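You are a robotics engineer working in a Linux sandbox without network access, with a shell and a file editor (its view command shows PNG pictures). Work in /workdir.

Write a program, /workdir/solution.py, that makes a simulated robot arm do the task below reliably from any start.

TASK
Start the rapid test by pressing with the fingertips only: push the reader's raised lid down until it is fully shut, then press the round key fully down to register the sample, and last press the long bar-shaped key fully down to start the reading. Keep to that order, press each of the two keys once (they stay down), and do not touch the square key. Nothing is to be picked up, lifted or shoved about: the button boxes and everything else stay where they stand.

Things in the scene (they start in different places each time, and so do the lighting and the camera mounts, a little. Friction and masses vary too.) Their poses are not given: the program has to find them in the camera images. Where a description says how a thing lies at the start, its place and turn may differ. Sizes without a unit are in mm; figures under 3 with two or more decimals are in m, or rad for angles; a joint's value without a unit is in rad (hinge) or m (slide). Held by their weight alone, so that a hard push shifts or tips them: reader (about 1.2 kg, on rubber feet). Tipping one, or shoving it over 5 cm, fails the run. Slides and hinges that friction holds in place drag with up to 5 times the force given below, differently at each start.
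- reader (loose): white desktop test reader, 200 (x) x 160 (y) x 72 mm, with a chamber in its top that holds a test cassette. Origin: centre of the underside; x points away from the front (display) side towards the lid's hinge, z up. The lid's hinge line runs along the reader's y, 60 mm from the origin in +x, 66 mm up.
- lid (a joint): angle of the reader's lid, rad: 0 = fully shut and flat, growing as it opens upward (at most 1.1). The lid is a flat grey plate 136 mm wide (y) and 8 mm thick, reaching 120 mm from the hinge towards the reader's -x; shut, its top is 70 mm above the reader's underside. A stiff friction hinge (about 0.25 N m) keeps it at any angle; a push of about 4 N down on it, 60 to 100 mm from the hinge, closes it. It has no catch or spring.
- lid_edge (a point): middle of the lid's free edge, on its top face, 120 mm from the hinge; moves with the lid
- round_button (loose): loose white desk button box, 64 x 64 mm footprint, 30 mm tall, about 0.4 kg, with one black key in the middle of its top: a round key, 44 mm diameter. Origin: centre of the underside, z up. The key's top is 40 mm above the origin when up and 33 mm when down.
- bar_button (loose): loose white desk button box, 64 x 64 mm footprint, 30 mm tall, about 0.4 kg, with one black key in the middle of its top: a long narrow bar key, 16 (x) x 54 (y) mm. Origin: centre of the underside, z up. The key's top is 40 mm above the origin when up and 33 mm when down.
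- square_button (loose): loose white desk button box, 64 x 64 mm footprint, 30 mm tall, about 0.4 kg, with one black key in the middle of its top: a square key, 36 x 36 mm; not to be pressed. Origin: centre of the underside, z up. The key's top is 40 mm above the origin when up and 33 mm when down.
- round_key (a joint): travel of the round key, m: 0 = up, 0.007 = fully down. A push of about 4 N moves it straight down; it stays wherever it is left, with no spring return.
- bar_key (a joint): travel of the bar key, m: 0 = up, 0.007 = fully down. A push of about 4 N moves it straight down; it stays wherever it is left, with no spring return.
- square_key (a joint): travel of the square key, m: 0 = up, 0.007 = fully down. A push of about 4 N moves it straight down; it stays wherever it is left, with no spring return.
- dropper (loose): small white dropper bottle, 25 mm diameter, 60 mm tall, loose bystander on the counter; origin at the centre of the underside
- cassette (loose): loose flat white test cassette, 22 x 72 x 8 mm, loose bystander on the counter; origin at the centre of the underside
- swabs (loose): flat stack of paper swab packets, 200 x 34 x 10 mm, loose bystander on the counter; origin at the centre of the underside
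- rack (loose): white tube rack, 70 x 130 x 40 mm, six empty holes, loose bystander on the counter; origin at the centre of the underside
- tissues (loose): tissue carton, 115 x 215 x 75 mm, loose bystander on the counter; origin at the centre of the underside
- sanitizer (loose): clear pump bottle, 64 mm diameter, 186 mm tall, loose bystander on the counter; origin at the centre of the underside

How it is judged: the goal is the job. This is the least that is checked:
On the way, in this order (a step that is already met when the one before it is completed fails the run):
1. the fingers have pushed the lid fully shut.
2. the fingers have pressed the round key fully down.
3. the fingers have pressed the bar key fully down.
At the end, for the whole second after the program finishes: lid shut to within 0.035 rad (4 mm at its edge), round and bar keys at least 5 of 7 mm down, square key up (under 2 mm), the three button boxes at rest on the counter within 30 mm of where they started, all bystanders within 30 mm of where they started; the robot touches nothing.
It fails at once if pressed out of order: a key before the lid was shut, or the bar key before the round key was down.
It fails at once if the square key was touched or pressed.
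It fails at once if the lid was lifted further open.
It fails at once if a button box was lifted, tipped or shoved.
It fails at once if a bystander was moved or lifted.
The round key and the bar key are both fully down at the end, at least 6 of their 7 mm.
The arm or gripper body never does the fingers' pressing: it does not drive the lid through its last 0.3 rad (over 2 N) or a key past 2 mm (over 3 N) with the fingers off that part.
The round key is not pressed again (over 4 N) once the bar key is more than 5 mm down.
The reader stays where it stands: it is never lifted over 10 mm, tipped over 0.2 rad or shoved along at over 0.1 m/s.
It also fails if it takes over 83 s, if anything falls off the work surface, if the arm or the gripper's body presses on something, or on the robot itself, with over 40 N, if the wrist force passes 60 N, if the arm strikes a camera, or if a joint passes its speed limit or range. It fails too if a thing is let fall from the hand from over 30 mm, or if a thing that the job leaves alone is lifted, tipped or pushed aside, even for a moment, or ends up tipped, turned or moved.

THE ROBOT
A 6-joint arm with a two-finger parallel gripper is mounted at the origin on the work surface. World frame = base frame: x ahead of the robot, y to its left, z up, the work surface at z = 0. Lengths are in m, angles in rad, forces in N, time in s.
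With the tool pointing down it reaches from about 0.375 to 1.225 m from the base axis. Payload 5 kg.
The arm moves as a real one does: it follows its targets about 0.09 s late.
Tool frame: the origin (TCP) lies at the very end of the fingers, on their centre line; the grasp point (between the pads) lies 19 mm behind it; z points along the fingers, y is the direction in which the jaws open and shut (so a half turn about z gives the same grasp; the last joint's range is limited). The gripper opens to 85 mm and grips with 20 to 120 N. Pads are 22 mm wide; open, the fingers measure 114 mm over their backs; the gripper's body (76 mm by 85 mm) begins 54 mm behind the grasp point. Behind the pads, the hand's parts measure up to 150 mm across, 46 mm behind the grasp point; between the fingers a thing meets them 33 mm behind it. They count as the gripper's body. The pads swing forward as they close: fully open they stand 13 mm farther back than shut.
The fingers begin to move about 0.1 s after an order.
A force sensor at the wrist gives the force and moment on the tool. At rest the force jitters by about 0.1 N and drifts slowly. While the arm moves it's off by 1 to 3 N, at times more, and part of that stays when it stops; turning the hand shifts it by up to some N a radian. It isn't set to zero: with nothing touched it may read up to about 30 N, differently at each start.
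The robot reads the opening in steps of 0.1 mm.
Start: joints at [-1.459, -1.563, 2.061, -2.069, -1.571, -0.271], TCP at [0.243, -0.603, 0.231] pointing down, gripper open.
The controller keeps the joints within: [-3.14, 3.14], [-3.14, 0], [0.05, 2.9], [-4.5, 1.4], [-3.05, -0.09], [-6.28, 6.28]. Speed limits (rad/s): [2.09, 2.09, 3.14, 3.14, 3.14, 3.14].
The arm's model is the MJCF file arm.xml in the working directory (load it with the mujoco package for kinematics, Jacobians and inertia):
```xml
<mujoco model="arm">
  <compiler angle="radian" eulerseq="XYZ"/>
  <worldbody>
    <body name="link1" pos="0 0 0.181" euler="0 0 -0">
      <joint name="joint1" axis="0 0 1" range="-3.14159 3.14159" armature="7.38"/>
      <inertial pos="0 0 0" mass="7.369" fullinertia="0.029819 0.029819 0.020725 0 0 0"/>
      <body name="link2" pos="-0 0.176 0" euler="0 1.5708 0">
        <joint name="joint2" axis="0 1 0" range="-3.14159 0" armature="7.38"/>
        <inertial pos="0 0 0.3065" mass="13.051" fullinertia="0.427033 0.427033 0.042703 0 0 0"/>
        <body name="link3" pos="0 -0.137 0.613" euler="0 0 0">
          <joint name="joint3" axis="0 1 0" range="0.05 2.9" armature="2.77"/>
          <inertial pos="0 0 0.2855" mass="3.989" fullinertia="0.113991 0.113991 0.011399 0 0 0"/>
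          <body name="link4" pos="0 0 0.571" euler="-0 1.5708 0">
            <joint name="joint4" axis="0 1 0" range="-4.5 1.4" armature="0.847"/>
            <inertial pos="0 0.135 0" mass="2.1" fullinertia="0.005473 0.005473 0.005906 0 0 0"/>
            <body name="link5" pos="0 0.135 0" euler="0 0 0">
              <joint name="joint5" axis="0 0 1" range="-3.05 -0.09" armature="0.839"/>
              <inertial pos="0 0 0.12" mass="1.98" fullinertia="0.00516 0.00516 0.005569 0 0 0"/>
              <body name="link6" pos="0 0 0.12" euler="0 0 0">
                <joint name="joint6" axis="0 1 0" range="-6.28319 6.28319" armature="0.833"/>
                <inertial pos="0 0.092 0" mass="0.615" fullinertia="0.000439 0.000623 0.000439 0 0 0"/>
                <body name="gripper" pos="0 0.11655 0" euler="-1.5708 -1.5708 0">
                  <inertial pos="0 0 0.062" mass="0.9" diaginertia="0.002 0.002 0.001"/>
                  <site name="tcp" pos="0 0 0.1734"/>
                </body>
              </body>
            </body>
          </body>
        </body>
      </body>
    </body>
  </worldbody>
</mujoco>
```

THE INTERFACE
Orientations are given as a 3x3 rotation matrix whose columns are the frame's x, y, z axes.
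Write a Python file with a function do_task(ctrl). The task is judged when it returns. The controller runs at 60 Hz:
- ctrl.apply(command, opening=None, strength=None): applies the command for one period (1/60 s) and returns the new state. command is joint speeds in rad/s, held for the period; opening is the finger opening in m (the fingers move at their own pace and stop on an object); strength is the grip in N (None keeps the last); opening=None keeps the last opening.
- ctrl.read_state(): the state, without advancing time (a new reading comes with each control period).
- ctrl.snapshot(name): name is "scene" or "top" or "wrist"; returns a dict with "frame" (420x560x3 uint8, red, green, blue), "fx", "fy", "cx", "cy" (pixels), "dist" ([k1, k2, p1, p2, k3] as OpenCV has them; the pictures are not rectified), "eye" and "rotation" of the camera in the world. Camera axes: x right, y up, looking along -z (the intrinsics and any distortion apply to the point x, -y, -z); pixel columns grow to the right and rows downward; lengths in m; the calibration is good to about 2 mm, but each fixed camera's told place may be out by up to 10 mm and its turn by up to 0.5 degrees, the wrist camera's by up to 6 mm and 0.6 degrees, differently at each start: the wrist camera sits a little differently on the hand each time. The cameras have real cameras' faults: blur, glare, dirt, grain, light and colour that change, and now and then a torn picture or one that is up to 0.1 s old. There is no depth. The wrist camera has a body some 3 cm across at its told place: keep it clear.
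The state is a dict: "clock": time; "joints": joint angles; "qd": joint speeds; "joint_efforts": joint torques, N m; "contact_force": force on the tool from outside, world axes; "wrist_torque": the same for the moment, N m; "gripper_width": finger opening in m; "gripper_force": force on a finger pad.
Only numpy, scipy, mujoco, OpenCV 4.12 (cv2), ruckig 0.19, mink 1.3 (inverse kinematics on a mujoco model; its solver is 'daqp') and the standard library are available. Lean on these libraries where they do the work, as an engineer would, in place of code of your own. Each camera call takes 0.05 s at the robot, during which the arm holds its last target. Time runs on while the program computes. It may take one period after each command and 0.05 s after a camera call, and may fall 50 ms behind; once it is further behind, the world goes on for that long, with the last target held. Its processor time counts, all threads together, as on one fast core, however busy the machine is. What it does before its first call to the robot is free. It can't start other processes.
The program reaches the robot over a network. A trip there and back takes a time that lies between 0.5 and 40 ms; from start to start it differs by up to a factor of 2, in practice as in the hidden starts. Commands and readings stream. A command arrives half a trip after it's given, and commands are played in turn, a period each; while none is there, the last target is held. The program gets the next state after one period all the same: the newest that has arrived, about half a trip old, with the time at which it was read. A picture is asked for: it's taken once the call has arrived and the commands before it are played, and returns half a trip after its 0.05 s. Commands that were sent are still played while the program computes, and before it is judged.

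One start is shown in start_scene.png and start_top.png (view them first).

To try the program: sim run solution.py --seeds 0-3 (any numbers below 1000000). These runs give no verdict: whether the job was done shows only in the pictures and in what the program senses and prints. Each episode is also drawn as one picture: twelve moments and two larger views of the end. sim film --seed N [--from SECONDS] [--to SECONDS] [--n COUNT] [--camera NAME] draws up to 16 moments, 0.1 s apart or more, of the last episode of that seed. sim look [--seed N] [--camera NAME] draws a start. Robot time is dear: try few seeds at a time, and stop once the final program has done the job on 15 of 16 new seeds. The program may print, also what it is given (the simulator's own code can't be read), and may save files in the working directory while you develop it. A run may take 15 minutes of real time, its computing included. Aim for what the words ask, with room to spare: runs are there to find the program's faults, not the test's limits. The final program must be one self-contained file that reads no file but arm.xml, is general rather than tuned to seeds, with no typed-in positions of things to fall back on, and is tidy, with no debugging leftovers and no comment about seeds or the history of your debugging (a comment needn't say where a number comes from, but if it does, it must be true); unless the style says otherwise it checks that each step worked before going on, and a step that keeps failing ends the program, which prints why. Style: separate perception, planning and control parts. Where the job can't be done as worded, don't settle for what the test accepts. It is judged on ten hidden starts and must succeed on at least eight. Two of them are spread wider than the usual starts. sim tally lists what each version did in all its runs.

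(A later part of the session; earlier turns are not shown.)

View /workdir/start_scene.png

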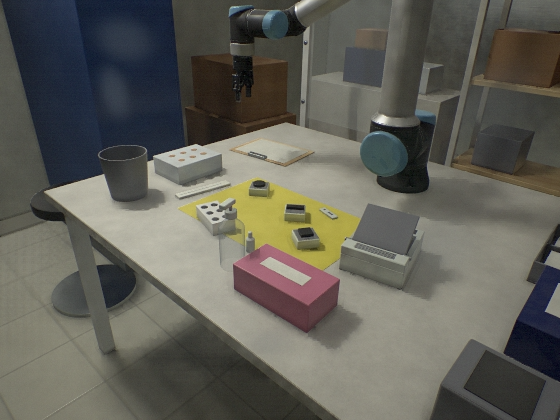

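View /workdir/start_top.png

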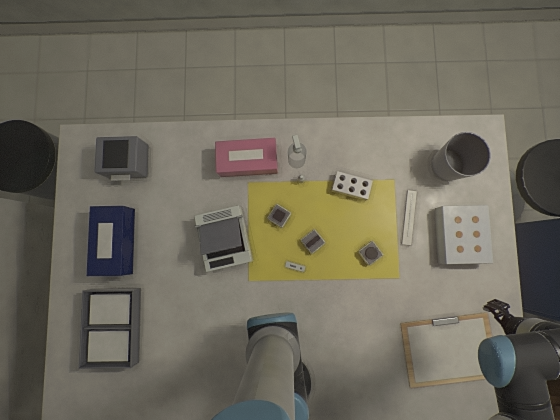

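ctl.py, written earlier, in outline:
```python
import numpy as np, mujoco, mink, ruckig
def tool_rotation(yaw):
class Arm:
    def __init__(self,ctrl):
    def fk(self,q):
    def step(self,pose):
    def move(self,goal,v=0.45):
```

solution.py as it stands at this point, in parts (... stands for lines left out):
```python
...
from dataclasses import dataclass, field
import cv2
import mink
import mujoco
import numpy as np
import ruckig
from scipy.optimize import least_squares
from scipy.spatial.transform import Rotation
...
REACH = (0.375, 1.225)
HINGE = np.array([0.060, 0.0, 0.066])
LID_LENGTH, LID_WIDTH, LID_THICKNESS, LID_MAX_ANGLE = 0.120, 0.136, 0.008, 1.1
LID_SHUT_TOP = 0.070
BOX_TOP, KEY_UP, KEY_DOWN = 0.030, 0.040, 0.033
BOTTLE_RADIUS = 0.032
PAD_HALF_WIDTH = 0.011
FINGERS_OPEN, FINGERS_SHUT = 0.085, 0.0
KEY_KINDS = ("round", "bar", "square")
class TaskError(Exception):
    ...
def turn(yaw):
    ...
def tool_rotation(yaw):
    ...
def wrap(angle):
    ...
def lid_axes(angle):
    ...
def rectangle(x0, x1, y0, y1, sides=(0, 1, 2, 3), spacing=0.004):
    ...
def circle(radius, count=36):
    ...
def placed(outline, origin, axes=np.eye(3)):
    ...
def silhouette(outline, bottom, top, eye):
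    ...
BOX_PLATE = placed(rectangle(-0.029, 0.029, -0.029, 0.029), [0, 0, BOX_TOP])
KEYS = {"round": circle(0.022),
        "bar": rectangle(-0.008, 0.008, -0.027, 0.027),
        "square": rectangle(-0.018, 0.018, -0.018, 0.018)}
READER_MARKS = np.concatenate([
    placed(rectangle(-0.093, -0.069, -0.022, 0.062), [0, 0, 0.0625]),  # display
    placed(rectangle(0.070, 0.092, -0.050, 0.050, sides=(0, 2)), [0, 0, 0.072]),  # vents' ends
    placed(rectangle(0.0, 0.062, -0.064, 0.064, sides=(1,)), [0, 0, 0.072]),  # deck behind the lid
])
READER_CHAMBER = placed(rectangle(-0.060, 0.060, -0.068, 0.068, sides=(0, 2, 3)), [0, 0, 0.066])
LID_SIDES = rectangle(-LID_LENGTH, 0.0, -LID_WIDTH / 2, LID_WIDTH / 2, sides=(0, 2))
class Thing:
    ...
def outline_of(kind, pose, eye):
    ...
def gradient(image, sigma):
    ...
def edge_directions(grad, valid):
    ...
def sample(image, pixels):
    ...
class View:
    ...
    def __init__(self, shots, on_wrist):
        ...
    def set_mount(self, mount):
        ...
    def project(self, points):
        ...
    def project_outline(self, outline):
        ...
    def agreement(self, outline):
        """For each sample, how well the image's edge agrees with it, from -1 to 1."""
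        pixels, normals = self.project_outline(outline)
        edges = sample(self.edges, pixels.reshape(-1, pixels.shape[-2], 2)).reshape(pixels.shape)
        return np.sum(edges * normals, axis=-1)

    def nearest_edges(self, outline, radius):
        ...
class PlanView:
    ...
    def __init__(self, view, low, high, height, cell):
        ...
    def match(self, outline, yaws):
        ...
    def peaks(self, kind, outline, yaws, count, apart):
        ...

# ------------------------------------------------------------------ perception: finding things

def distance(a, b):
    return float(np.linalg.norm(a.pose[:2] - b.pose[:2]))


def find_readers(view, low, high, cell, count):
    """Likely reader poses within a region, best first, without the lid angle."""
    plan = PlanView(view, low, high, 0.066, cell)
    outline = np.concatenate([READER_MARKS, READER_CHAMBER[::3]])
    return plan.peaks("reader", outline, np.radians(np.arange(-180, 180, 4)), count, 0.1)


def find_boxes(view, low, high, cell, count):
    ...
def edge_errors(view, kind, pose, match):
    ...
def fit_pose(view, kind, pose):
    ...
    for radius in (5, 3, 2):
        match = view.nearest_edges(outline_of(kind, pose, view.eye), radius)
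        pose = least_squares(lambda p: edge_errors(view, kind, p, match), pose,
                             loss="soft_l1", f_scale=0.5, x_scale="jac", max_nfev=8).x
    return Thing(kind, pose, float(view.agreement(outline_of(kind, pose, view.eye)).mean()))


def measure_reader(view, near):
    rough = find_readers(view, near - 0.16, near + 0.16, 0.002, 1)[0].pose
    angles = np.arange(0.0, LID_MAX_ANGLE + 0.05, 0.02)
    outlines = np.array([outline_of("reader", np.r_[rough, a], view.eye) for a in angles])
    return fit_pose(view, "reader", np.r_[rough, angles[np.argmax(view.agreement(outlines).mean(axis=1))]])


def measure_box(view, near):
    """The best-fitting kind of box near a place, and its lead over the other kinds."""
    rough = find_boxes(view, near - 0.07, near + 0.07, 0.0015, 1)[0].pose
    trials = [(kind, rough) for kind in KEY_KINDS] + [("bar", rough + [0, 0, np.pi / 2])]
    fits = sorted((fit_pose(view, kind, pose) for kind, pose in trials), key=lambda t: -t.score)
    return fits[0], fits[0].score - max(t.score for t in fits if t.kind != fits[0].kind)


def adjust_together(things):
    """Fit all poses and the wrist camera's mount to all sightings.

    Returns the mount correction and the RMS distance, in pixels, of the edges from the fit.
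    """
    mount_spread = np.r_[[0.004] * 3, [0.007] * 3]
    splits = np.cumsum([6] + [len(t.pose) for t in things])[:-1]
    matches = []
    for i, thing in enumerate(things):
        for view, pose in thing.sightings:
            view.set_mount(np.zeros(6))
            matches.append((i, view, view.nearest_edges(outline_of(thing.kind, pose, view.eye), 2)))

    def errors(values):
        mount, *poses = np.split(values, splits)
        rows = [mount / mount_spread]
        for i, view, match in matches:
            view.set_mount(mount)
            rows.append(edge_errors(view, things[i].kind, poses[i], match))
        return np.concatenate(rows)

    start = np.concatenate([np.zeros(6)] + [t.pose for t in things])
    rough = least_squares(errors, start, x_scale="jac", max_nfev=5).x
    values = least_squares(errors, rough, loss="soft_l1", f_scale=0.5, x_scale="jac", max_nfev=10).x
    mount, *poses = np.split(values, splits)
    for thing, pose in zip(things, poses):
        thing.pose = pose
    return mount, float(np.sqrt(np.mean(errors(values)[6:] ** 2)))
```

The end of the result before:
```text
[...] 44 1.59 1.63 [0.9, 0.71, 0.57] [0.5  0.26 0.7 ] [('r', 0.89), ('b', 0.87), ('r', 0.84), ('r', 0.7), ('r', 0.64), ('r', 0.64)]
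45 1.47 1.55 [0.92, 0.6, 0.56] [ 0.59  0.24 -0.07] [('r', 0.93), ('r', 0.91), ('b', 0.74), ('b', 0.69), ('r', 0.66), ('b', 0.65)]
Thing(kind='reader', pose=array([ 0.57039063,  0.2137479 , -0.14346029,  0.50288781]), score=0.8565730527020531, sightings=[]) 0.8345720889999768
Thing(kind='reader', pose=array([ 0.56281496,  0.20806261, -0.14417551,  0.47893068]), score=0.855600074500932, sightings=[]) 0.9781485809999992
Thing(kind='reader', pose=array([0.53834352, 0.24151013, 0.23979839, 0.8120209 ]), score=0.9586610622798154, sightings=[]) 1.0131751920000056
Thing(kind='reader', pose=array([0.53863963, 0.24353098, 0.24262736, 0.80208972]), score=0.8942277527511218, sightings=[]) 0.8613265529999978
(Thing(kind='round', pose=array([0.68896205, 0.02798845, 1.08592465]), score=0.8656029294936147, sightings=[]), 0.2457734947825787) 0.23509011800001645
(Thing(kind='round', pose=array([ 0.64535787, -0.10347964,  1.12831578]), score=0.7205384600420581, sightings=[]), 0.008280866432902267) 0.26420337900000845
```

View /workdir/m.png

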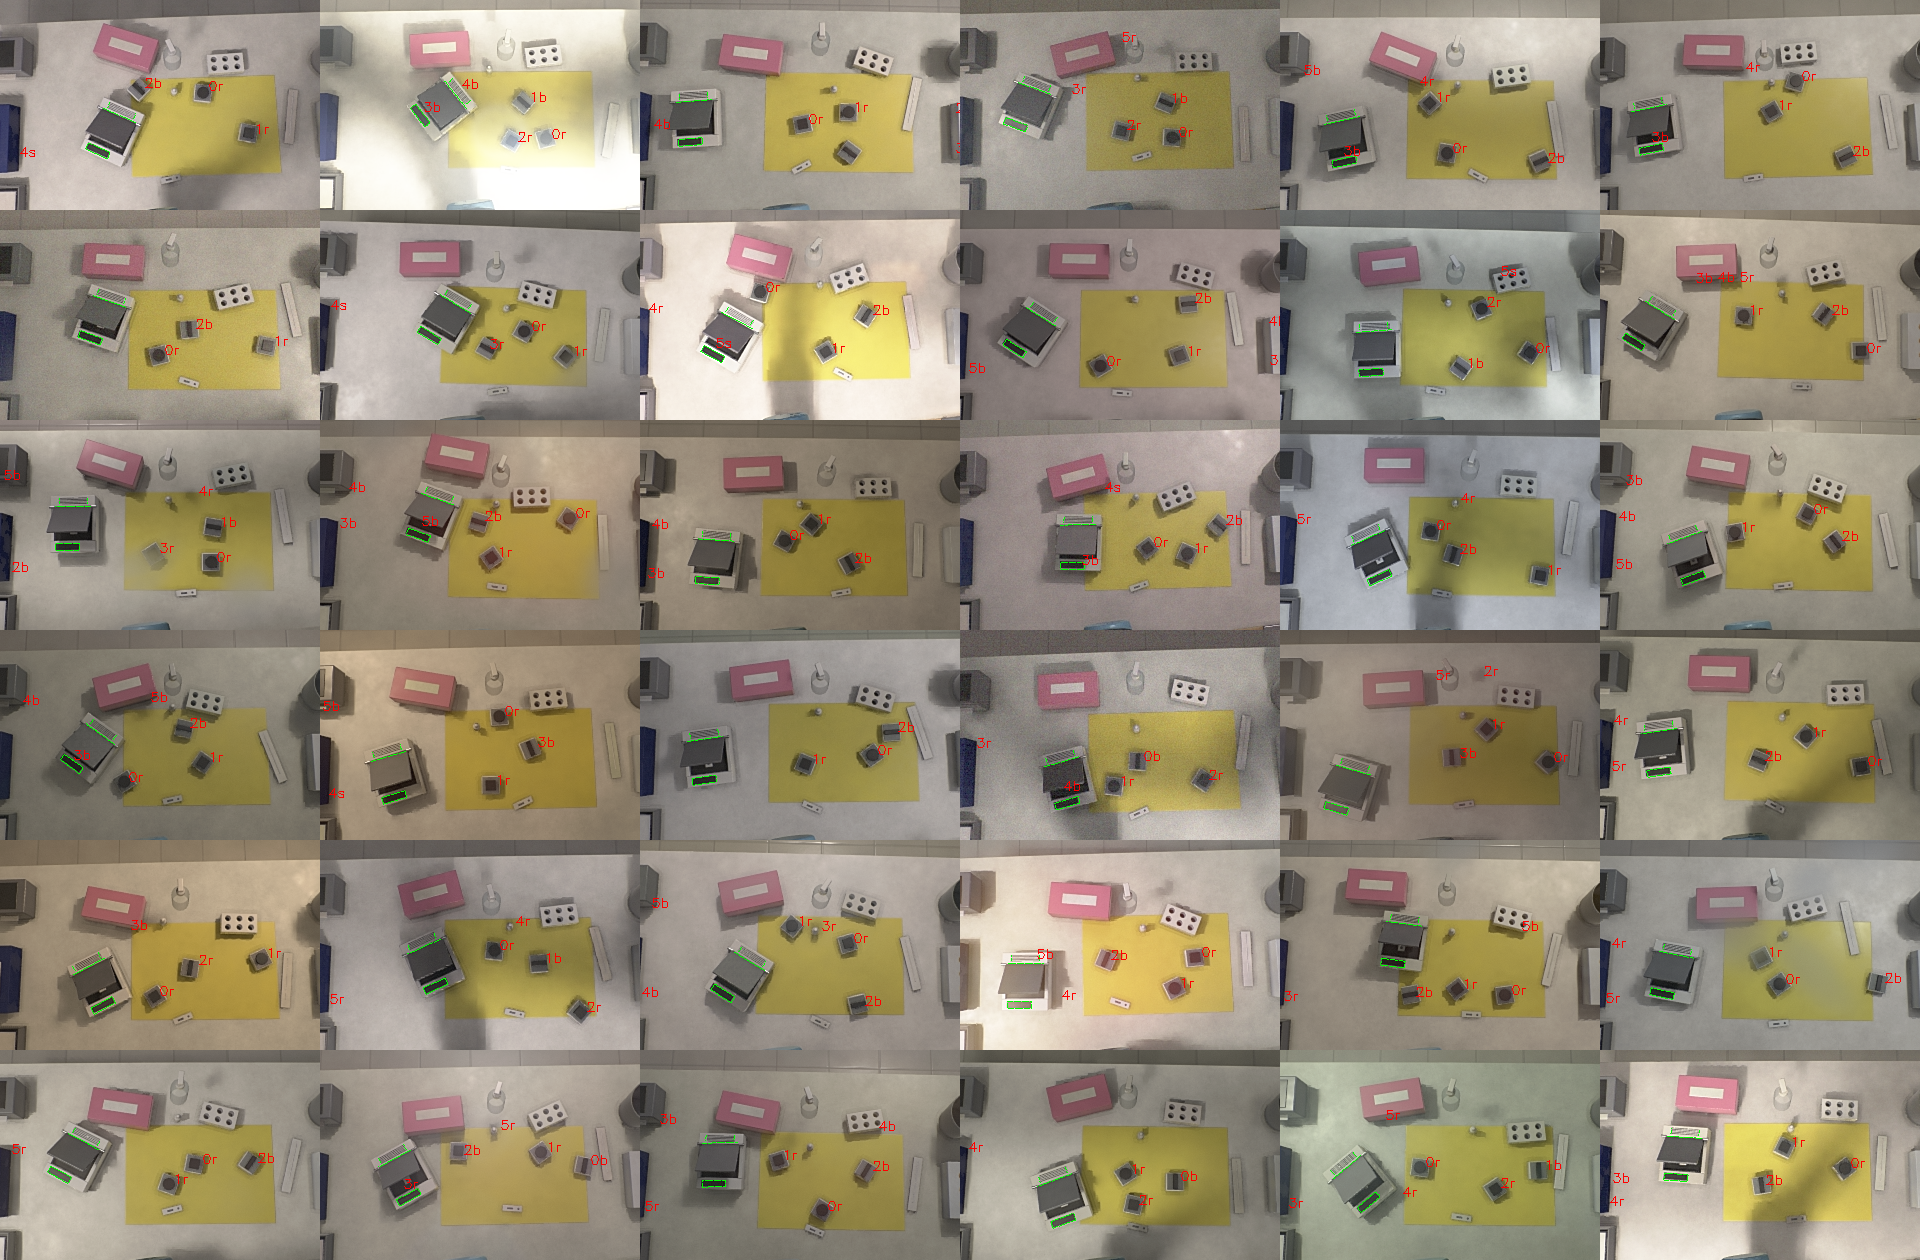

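```bash
cd /workdir; python - <<'E'
s=open('solution.py').read()
s=s.replace('''        """For each sample, how well the image's edge agrees with it, from -1 to 1."""''','''        """For each sample, how well the image's edge agrees with it, from 0 to 1."""''')
s=s.replace('''        return np.sum(edges * normals, axis=-1)

''','''        strength = np.linalg.norm(edges, axis=-1) + 1e-9
        return strength * (np.sum(edges * normals, axis=-1) / strength).clip(0) ** 12

''')
s=s.replace('''def find_readers(view, low, high, cell, count):''','''def find_readers(view, low, high, cell, yaws, count):''')
s=s.replace('''outline, np.radians(np.arange(-180, 180, 4)), count, 0.1)''','''outline, yaws, count, 0.1)''')
a=s.index('def measure_reader'); b=s.index('def adjust_together')
s=s[:a]+'''def measure_reader(view, near):
    """The reader's pose and lid angle in a close view, given a rough pose."""
    yaws = near[2] + np.radians(np.arange(-12, 13, 2))
    rough = find_readers(view, near[:2] - 0.17, near[:2] + 0.17, 0.002, yaws, 1)[0].pose
    angles = np.arange(0.0, LID_MAX_ANGLE + 0.05, 0.02)
    outlines = np.array([outline_of("reader", np.r_[rough, a], view.eye) for a in angles])
    angle = angles[np.argmax(view.agreement(outlines).mean(axis=1))]
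    return fit_pose(view, "reader", np.r_[rough, angle])


def measure_box(view, near):
    """The best fit of each kind of box in a close view, given a rough place."""
    rough = find_boxes(view, near[:2] - 0.07, near[:2] + 0.07, 0.0015, 1)[0].pose
    fits = {kind: fit_pose(view, kind, rough) for kind in KEY_KINDS}
    crosswise = fit_pose(view, "bar", rough + [0, 0, np.pi / 2])
    if crosswise.score > fits["bar"].score:
        fits["bar"] = crosswise
    return fits


'''+s[b:]
s+='''

# ------------------------------------------------------------------ planning

TRAVEL_HEIGHT = 0.25  # fingertips well above the bottle and the raised lid
LOOK_YAWS = (-np.pi / 2, np.pi / 2)


def viewpoint(thing, yaw):
    """Tool pose that shows a thing in the part of the wrist picture the fingers leave free."""
    height, ahead = (0.31, 0.005) if thing.kind == "reader" else (TRAVEL_HEIGHT, 0.005)
    return np.r_[thing.pose[:2] - (turn(yaw) @ [ahead, 0.0, 0.0])[:2], height, yaw]


def lid_pose(reader, angle):
    """Tool pose with the fingertips' leading edge on the lid at the given angle.

    The contact creeps towards the hinge as the lid falls, so that friction turns the push
    downward instead of across the counter.
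    """
    radius = 0.084 + 0.017 * angle ** 2
    contact = HINGE + lid_axes(angle) @ [-radius, 0.0, LID_THICKNESS / 2]
    tip = turn(reader.pose[2]) @ (contact + [PAD_HALF_WIDTH, 0.0, 0.0])
    return np.r_[tip + [*reader.pose[:2], 0.0], wrap(reader.pose[2]) + np.pi]


def lid_arc(reader):
    """Tool poses, one per control period, from clear of the lid to nearly shut."""
    return [lid_pose(reader, a[0]) for a in profile([reader.pose[3] + 0.18], [0.04], 0.35, 1.0, 8.0)]


# ------------------------------------------------------------------ control

PERIOD = 1 / 60
BUMP_FORCE = 15.0  # in free motion
PRESS_FORCE = 27.0  # above the stiffest key's drag
PRESS_SPEED = 0.005


def profile(start, goal, speed, acceleration, jerk):
    """A straight, jerk-limited path from rest to rest, one point per control period."""
    n = len(start)
    request = ruckig.InputParameter(n)
    request.current_position, request.target_position = list(start), list(goal)
    request.max_velocity, request.max_acceleration, request.max_jerk = (
        list(np.broadcast_to(limit, n)) for limit in (speed, acceleration, jerk))
    request.synchronization = ruckig.Synchronization.Phase
    path = ruckig.Trajectory(n)
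    ruckig.Ruckig(n).calculate(request, path)
    times = np.arange(1, int(path.duration / PERIOD) + 2) * PERIOD
    return [np.array(path.at_time(min(t, path.duration))[0]) for t in times]


class Arm:
    def __init__(self, ctrl):
        model = mujoco.MjModel.from_xml_path("arm.xml")
        self.target, self.measured = mink.Configuration(model), mink.Configuration(model)
        self.task = mink.FrameTask("tcp", "site", position_cost=1.0, orientation_cost=1.0)
        self.ctrl = ctrl
        self.state = ctrl.read_state()
        self.target.update(np.asarray(self.state["joints"]))
        tcp = self.target.get_transform_frame_to_world("tcp", "site")
        self.pose = np.r_[tcp.translation(), tcp.rotation().compute_yaw_radians()]
        self.opening = FINGERS_OPEN
        self.force_zero = np.asarray(self.state["contact_force"])

    def force(self):
        return self.state["contact_force"] - self.force_zero

    def height(self):
        self.measured.update(np.asarray(self.state["joints"]))
        return self.measured.get_transform_frame_to_world("tcp", "site").translation()[2]

    def step(self, pose):
        """Command a tool pose for one period."""
        rotation = mink.SO3.from_matrix(tool_rotation(pose[3]))
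        self.task.set_target(mink.SE3.from_rotation_and_translation(rotation, pose[:3]))
        before = self.target.q.copy()
        for _ in range(2):
            self.target.integrate_inplace(mink.solve_ik(self.target, [self.task], PERIOD, "daqp", 1e-9), PERIOD)
        self.state = self.ctrl.apply((self.target.q - before) / PERIOD, opening=self.opening)
        self.pose = np.array(pose)

    def hold(self, seconds):
        """Stand still; returns the mean force reading over the second half of the time."""
        readings = []
        for _ in range(round(seconds / PERIOD)):
            self.step(self.pose)
            readings.append(self.state["contact_force"])
        return np.mean(readings[len(readings) // 2:], axis=0)

    def settle(self):
        """Come to rest in free air and zero the force sensor."""
        self.force_zero = self.hold(0.35)

    def follow(self, poses, force_limit):
        """Run through tool poses; False if the force limit stopped the motion."""
        for pose in poses:
            self.step(pose)
            if np.linalg.norm(self.force()) > force_limit:
                return False
        return True

    def move(self, goal, speed=0.45, force_limit=BUMP_FORCE):
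        path = profile(self.pose, goal, [speed] * 3 + [1.8], [1.2] * 3 + [5.0], [8.0] * 3 + [40.0])
        if not self.follow(path, force_limit):
            raise TaskError(f"unexpected contact at {self.pose[:3].round(3)}")

    def rise(self):
        if self.pose[2] < TRAVEL_HEIGHT:
            self.move(np.r_[self.pose[:2], TRAVEL_HEIGHT, self.pose[3]], 0.3, np.inf)

    def descend_to(self, pose):
        """Travel high to above a pose, then go straight down to it."""
        self.move(np.r_[pose[:2], TRAVEL_HEIGHT, pose[3]])
        self.move(pose, 0.2)
        self.settle()

    def press(self, lowest):
        """Creep down to a hard stop; returns its height, or None if there is none above lowest."""
        heights = np.arange(self.pose[2], lowest, -PRESS_SPEED * PERIOD)
        if self.follow([np.r_[self.pose[:2], z, self.pose[3]] for z in heights], PRESS_FORCE):
            return None
        self.hold(0.15)
        return self.height()

    def look(self, camera):
        return View([self.ctrl.snapshot(camera) for _ in range(3)], camera == "wrist")

    def look_from(self, pose):
        self.move(pose)
        self.settle()
        return self.look("wrist")


# ------------------------------------------------------------------ the task

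def do_task(ctrl):
    arm = Arm(ctrl)
    top = arm.look("top")
    R=find_readers(top,[.3,-.9],[1.2,.9],.004,np.radians(np.arange(-180,180,5)),1)[0]
    B=find_boxes(top,[.3,-.9],[1.2,.9],.003,3)
    arm.move(np.r_[arm.pose[:2],0.3,arm.pose[3]])
    things={}
    for yaw in LOOK_YAWS:
        for c in sorted(B,key=lambda b:b.pose[1])+[R]:
            v=arm.look_from(viewpoint(c,yaw))
            if c.kind=='reader': t=measure_reader(v,c.pose)
            else:
                f=measure_box(v,c.pose); t=max(f.values(),key=lambda t:t.score); print({k:round(x.score,2) for k,x in f.items()})
            print(arm.state['clock'],t)
            things.setdefault(t.kind,t).sightings.append((v,t.pose))
    print(adjust_together(list(things.values())),[(t.kind,t.pose) for t in things.values()])
    assert all(len(t.sightings)==2 for t in things.values())
    arm.opening=FINGERS_SHUT
    arc=lid_arc(things['reader'])
    arm.descend_to(arc[0]); print(arm.follow(arc,PRESS_FORCE), arm.press(0.062), arm.force(), arm.state['clock']); arm.rise()
    for k in ('round','bar'):
        arm.descend_to(np.r_[things[k].pose[:2],KEY_UP+.006,np.pi]); print(k,arm.press(0.027),arm.force(),arm.state['clock']); arm.rise()
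'''
open('solution.py','w').write(s)
E
cat > rec.txt <<'E'

_task = do_task
def do_task(ctrl):
    import pickle, os
    class Rec:
        shots=[]; log=[]
        def read_state(s): return ctrl.read_state()
        def apply(s,c,**k):
            st=ctrl.apply(c,**k); s.log.append((np.array(c),dict(st))); return st
        def snapshot(s,n):
            c=ctrl.snapshot(n); s.shots.append(dict(c,name=n)); return c
    r=Rec()
    try: _task(r)
    finally: pickle.dump((r.shots,r.log),open('data/r%02d.pkl'%len([f for f in os.listdir('data') if f[0]=='r']),'wb'))
E
cat solution.py rec.txt > dev.py; sim run dev.py --seeds 6
```

```text
seed 6: ran (39.63 s, 1.96 s of it while the program computed)
  peaks (forces smoothed over 0.04 s; joint_speed as a share of its limit): {'wrist_N': 36.31, 'joint_speed': 0.8}
  printed:
    {'round': 0.5, 'bar': 0.73, 'square': 0.55}
    3.6917 Thing(kind='bar', pose=array([ 0.43835142, -0.34662512,  2.18773224]), score=0.7288668100264484, sightings=[])
    {'round': 0.69, 'bar': 0.56, 'square': 0.75}
    5.1167 Thing(kind='square', pose=array([ 0.39147895, -0.22659841, -0.05287055]), score=0.7506739555921934, sightings=[])
    {'round': 0.89, 'bar': 0.63, 'square': 0.63}
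    6.9333 Thing(kind='round', pose=array([0.62356687, 0.08674732, 0.13451307]), score=0.8880927857873347, sightings=[])
    8.4667 Thing(kind='reader', pose=array([0.53721548, 0.24287753, 0.23944476, 0.79724986]), score=0.8758629827307862, sightings=[])
    {'round': 0.4, 'bar': 0.51, 'square': 0.32}
    11.2167 Thing(kind='bar', pose=array([ 0.46059465, -0.35290656,  2.1997324 ]), score=0.5074733500222447, sightings=[])
    {'round': 0.54, 'bar': 0.46, 'square': 0.66}
    12.6333 Thing(kind='square', pose=array([ 0.39999779, -0.22817255,  1.50599375]), score=0.6600199625351219, sightings=[])
    {'round': 0.9, 'bar': 0.63, 'square': 0.59}
    14.3833 Thing(kind='round', pose=array([0.62591612, 0.08548422, 0.13365919]), score=0.8959603136280541, sightings=[])
    15.85 Thing(kind='reader', pose=array([0.53913413, 0.24209999, 0.23780143, 0.81071718]), score=0.9039016081272805, sightings=[])
    (array([-0.02849236,  0.00068633, -0.00473843,  0.00193572, -0.06732974,
           -0.01716853]), 6.417617290326161) [('bar', array([ 0.44288587, -0.34767508,  2.19792669])), ('square', array([ 0.39547402, -0.22778394,  0.56243646])), ('round', array([0.62435734, 0.08604886, 0.1297228 ])), ('reader', array([0.53799089, 0.24281727, 0.23193978, 0.76811652]))]
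    True 0.06959566063875888 [-19.23606501  -4.46721363  28.70122793] 22.9417
    round 0.03224938588733109 [-9.2223421   0.88712102 30.31847362] 29.725
    bar 0.03225133545839587 [-6.06234841  8.12031431 30.84054289] 37.1917
seed 6 drawn, picture: /workdir/pics/film_4_6.png
1 run
```

```bash
cd /workdir; cat > show.py <<'E'
import sys,pickle,cv2,numpy as np
sh,log=pickle.load(open(sys.argv[1],'rb'))
w=[s for s in sh if s['name']=='wrist']
ims=[np.median([s['frame'] for s in w[i:i+3]],0).astype(np.uint8)[...,::-1] for i in range(0,len(w),3)]
while len(ims)%4: ims.append(ims[0]*0)
cv2.imwrite('m.png',np.vstack([np.hstack(ims[i:i+4]) for i in range(0,len(ims),4)]))
E
python show.py data/r00.pkl; cat > flog.py <<'E'
import sys,pickle,numpy as np
from ctl import *
np.set_printoptions(precision=1,suppress=True,linewidth=150)
sh,log=pickle.load(open(sys.argv[1],'rb'))
m=mujoco.MjModel.from_xml_path('arm.xml');d=mujoco.MjData(m)
def fk(q): d.qpos[:]=q; mujoco.mj_kinematics(m,d); return d.site_xpos[0].copy()
q=log[0][1]['joints'].copy(); f0=None
for i,(c,s) in enumerate(log):
    q=q+c/60; p=fk(s['joints'])
    if p[2]>.2: f0=s['contact_force']
    elif i%int(sys.argv[2])==0 and float(sys.argv[3])<s['clock']<float(sys.argv[4]): print('%.2f'%s['clock'],p*1e3,(fk(q)-p)*1e3,s['contact_force']-f0,s['gripper_width'])
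E
python flog.py data/r00.pkl 6 17 31
```

View /workdir/m.png

View /workdir/pics/film_4_6.png

```text
18.21 [554.  246.6 195.5] [ -0.1  -0.  -17.2] [-0.2  0.8 -0.3] 0.0
18.31 [554.  246.6 175.6] [ -0.1  -0.  -15.4] [-0.3  0.6 -0.5] 0.0
18.41 [553.7 246.5 158.6] [ 0.2  0.  -8.1] [-0.1  1.1 -1.4] 0.0
18.51 [553.5 246.5 150.2] [ 0.3  0.1 -1.3] [-0.3  1.1 -1.1] 0.0
18.61 [553.7 246.6 148.8] [0.2 0.  0.2] [-0.2  0.9 -0.2] 0.0
18.71 [553.8 246.6 148.9] [ 0.  -0.   0.1] [-0.   0.8 -0. ] 0.0
18.81 [553.9 246.6 148.9] [-0.  0.  0.] [-0.2  0.7 -0.2] 0.0
18.91 [553.9 246.6 149. ] [-0. -0. -0.] [-0.2  0.8 -0.2] 0.0
19.01 [553.9 246.6 149. ] [-0.2 -0.1 -0.3] [-0.4  0.9 -0.2] 0.0
19.11 [553.6 246.5 148.6] [-0.7 -0.1 -0.9] [-0.   0.7  0. ] 0.0
19.21 [552.8 246.3 147.5] [-1.2 -0.2 -1.5] [-0.1  1.1 -0.1] 0.0
19.31 [551.4 246.  145.6] [-1.6 -0.4 -2.2] [0.1 1.2 0. ] 0.0
19.41 [549.6 245.6 143. ] [-1.7 -0.4 -2.5] [-0.   0.8  0.2] 0.0
19.51 [547.6 245.1 140.1] [-1.6 -0.4 -2.5] [-0.4  0.9 -0.3] 0.0
19.61 [545.8 244.7 137.2] [-1.5 -0.4 -2.5] [0.1 0.4 0. ] 0.0
19.71 [544.2 244.3 134.5] [-1.6 -0.4 -2.7] [-0.3  1.  10.6] 0.0
19.81 [543.1 244.  132.1] [-2.1 -0.4 -3.2] [-0.7  0.9 10.4] -0.0
19.91 [541.6 243.6 129.3] [-2.  -0.4 -3.3] [-0.8  1.  10.3] -0.0
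20.01 [540.1 243.2 126.3] [-1.9 -0.4 -3.3] [-1.5  0.6 10.9] -0.0
20.11 [538.7 242.9 123.4] [-1.8 -0.4 -3.2] [-2.1  0.5 10.3] -0.0
20.21 [537.3 242.6 120.4] [-1.7 -0.3 -3.2] [-2.6  0.2 11.5] -0.0
20.31 [536.  242.3 117.4] [-1.6 -0.3 -3.2] [-2.6  0.1 10.6] -0.0
20.41 [534.8 242.  114.5] [-1.4 -0.3 -3.1] [-3.2  0.3 10.3] -0.0
20.51 [533.7 241.8 111.5] [-1.3 -0.3 -3.1] [-3.7  0.  10.4] -0.0
20.61 [532.7 241.5 108.5] [-1.2 -0.2 -3.1] [-4.1 -0.4 10.7] -0.0
20.71 [531.7 241.3 105.6] [-1.1 -0.2 -3. ] [-4.5 -0.1 10.4] -0.0
20.81 [530.8 241.1 102.6] [-1.  -0.2 -3. ] [-4.5 -0.2  9.9] -0.0
20.91 [529.9 240.9  99.6] [-0.9 -0.2 -2.9] [-5.5 -0.5 10.2] -0.0
21.01 [529.2 240.7  96.6] [-0.8 -0.1 -2.8] [-5.2 -0.8 10.1] -0.0
21.11 [528.5 240.5  93.7] [-0.7 -0.1 -2.8] [-5.8 -1.2 10. ] -0.0
21.21 [527.8 240.4  90.7] [-0.6 -0.1 -2.8] [-6.6 -0.8  9.5] -0.0
21.31 [527.2 240.3  87.7] [-0.4 -0.1 -2.7] [-6.3 -0.9  9.6] -0.0
21.41 [526.7 240.2  84.7] [-0.3 -0.1 -2.6] [-7.4 -1.4  9.7] -0.0
21.51 [526.2 240.   81.8] [-0.2 -0.  -2.6] [-7.9 -1.1  9.2] -0.0
21.61 [525.8 240.   78.8] [-0.  -0.  -2.3] [-6.9 -1.3  8.6] -0.0
21.71 [525.4 239.9  76.2] [ 0.2  0.  -1.6] [-8.1 -1.2  8.5] -0.0
21.81 [525.2 239.8  74.4] [ 0.3  0.1 -0.8] [-8.2 -1.5  8.2] -0.0
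21.91 [525.1 239.8  73.5] [ 0.4  0.1 -0.1] [-8.3 -1.4  7.9] -0.0
22.01 [525.1 239.8  73.3] [ 0.4  0.1 -0.1] [-8.  -1.3  7.7] -0.0
22.11 [525.1 239.8  73. ] [ 0.4  0.1 -0.3] [-8.7 -1.3  7.8] -0.0
22.21 [525.1 239.8  72.5] [ 0.4  0.1 -0.3] [-8.4 -1.2  8.1] -0.0
22.31 [525.1 239.8  72. ] [ 0.4  0.1 -0.3] [-9.1 -1.5  8. ] -0.0
22.41 [525.1 239.8  71.5] [ 0.5  0.1 -0.3] [-9.3 -1.8  7.9] -0.0
22.51 [525.1 239.8  71. ] [ 0.4  0.1 -0.3] [-9.4 -1.8  7.9] -0.0
22.61 [525.1 239.8  70.5] [ 0.5  0.1 -0.3] [-8.9 -1.5  7.8] -0.0
22.71 [525.  239.8  70. ] [ 0.5  0.1 -0.3] [-10.4  -1.7  11. ] -0.0
22.81 [525.2 239.8  69.7] [ 0.3  0.1 -0.4] [-17.9  -3.4  24.3] -0.0
22.91 [525.2 239.8  69.6] [ 0.3  0.  -0.3] [-21.3  -4.3  29.6] -0.0
23.01 [525.4 239.9  69.7] [ 0.1  0.  -0. ] [-16.6  -2.8  24. ] -0.0
23.11 [525.2 239.9  70.5] [0.3 0.  4.9] [-0.4  0.9 -1.4] -0.0
23.21 [525.1 239.8  77.7] [ 0.4  0.1 14.7] [-0.1  0.6 -1.9] 0.0
23.31 [525.1 239.8  96.1] [ 0.4  0.1 23.2] [-0.5  1.3 -2.2] 0.0
23.41 [525.4 239.9 123.4] [ 0.1  0.  25.9] [-0.7  0.9 -1.1] 0.0
23.51 [525.6 239.9 153.4] [-0.1 -0.  25.8] [ 0.1  0.8 -0.5] 0.0
23.61 [525.7 239.9 183.5] [-0.2 -0.  25.4] [0.  0.1 0.1] 0.0
25.41 [624.4  86.1 185.5] [ -0.1  -0.  -17.2] [-0.2  0.8 -1. ] 0.0
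25.51 [624.4  86.1 165.5] [ -0.1  -0.  -17.1] [ 0.2  0.5 -1.1] 0.0
25.61 [624.4  86.1 145.5] [ -0.1  -0.  -17.2] [-0.7  0.2 -1.2] 0.0
25.71 [624.4  86.1 125.4] [ -0.1  -0.  -17.1] [-0.9  0.5 -1. ] 0.0
25.81 [624.4  86.1 105.5] [ -0.1   0.  -17.2] [ 0.4  1.  -0.4] 0.0
25.91 [624.4  86.1  85.5] [ -0.1   0.  -17. ] [ 0.2  0.4 -0.8] 0.0
26.01 [624.3  86.1  66. ] [ -0.   -0.  -13.5] [-0.4  0.3 -1.4] 0.0
26.11 [624.1  86.1  51.6] [ 0.3 -0.  -5.2] [-0.4  0.5 -2.6] 0.0
26.21 [624.   86.1  46.3] [ 0.4 -0.  -0.3] [-0.   0.9 -1.7] 0.0
26.31 [624.2  86.1  45.8] [0.1 0.  0.2] [-0.2  0.6 -0.9] 0.0
26.41 [624.3  86.1  46. ] [-0.  0.  0.] [-0.2  0.6 -0.7] 0.0
26.51 [624.4  86.1  46. ] [-0. -0.  0.] [-0.3  0.6 -0.7] 0.0
26.61 [624.3  86.1  46. ] [-0.  -0.  -0.2] [-0.2  0.6 -0.6] 0.0
26.71 [624.4  86.1  45.7] [-0.1 -0.  -0.5] [-0.1  0.6 -0.7] 0.0
26.81 [624.4  86.1  45.2] [-0.   0.  -0.4] [ 0.   0.5 -0.6] 0.0
26.91 [624.4  86.1  44.7] [-0.  -0.  -0.4] [-0.3  0.7 -0.7] 0.0
27.01 [624.4  86.1  44.2] [-0.  -0.  -0.4] [-0.1  0.6 -0.8] 0.0
27.11 [624.3  86.   43.7] [-0.   0.  -0.4] [-0.3  0.5 -0.7] 0.0
27.21 [624.4  86.1  43.2] [-0.  -0.  -0.4] [-0.3  0.2 -0.6] 0.0
27.31 [624.4  86.1  42.7] [-0.  -0.  -0.5] [-0.2  0.5 -0.4] 0.0
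27.41 [624.4  86.1  42.2] [-0.   0.  -0.4] [-0.2  0.5 -0.5] 0.0
27.51 [624.3  86.1  41.7] [-0.  -0.  -0.4] [-0.2  0.7 -0.8] 0.0
27.61 [624.4  86.1  41.2] [-0.   0.  -0.5] [ 0.1  0.8 -0.6] 0.0
27.71 [624.4  86.1  40.7] [-0.  -0.  -0.5] [-0.3  0.7 -0.8] 0.0
27.81 [624.3  86.1  40.2] [-0.  -0.  -0.4] [-0.4  0.7 -0.7] 0.0
27.91 [624.4  86.1  39.7] [-0.  -0.  -0.4] [-1.   0.9  2.3] 0.0
28.01 [624.5  86.   39.4] [-0.2  0.  -0.7] [-3.3  1.   6.7] 0.0
28.11 [624.5  86.1  38.9] [-0.2  0.  -0.7] [-3.5  0.9  6.8] 0.0
28.21 [624.6  86.1  38.4] [-0.2  0.  -0.7] [-3.2  0.8  6.9] 0.0
28.31 [624.6  86.1  38. ] [-0.2  0.  -0.7] [-3.1  1.   6.9] 0.0
28.41 [624.6  86.   37.5] [-0.2  0.  -0.7] [-3.1  1.1  6.8] 0.0
28.51 [624.5  86.   36.9] [-0.2  0.  -0.7] [-3.   1.1  6.6] 0.0
28.61 [624.5  86.1  36.5] [-0.2  0.  -0.7] [-3.2  0.8  6.5] 0.0
28.71 [624.5  86.   35.9] [-0.2  0.  -0.7] [-3.4  0.9  6.2] 0.0
28.81 [624.6  86.   35.5] [-0.2  0.  -0.7] [-3.2  0.7  6.6] 0.0
28.91 [624.5  86.   34.9] [-0.2  0.  -0.7] [-3.4  0.7  6.4] 0.0
29.01 [624.5  86.1  34.4] [-0.2  0.  -0.7] [-3.5  0.6  6.6] 0.0
29.11 [624.5  86.1  33.9] [-0.2  0.  -0.7] [-3.3  0.7  6.5] 0.0
29.21 [624.5  86.1  33.5] [-0.2  0.  -0.7] [-3.3  0.5  6.5] 0.0
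29.31 [624.6  86.   32.9] [-0.2  0.  -0.7] [-3.5  0.7  6.6] 0.0
29.41 [624.6  86.   32.5] [-0.3  0.  -0.8] [-5.5  1.  13.5] 0.0
29.51 [625.   86.   32.4] [-0.7  0.1 -1.2] [-7.4  1.3 21.2] 0.0
29.61 [625.3  86.   32.2] [-1.   0.1 -1.3] [-9.1  1.5 28.8] 0.0
29.71 [625.5  85.9  32.3] [-1.2  0.1 -1.4] [-9.4  1.4 29.8] 0.0
29.81 [625.5  85.9  32.3] [-1.2  0.1 -0.6] [-8.5  1.4 27.5] 0.0
29.91 [624.8  86.   33.2] [-0.4  0.1  5.9] [-0.5  1.1 -2.3] 0.0
30.01 [624.   86.1  41.7] [ 0.4 -0.  16.4] [ 0.5  0.6 -2.7] 0.0
30.11 [623.9  86.1  61.8] [ 0.4 -0.  24.1] [-0.6  0.7 -2.7] 0.0
30.21 [624.3  86.1  90. ] [ 0.1  0.  25.9] [-1.   0.9 -1.3] 0.0
30.31 [624.5  86.  120.1] [-0.2  0.  25.8] [-0.4  0.3 -0.4] 0.0
30.41 [624.5  86.  150.2] [-0.2  0.  25.7] [-0.9  0.5 -1. ] 0.0
30.51 [624.5  86.1 180.2] [-0.2  0.  25.5] [-0.9 -0.1 -1.1] 0.0
```

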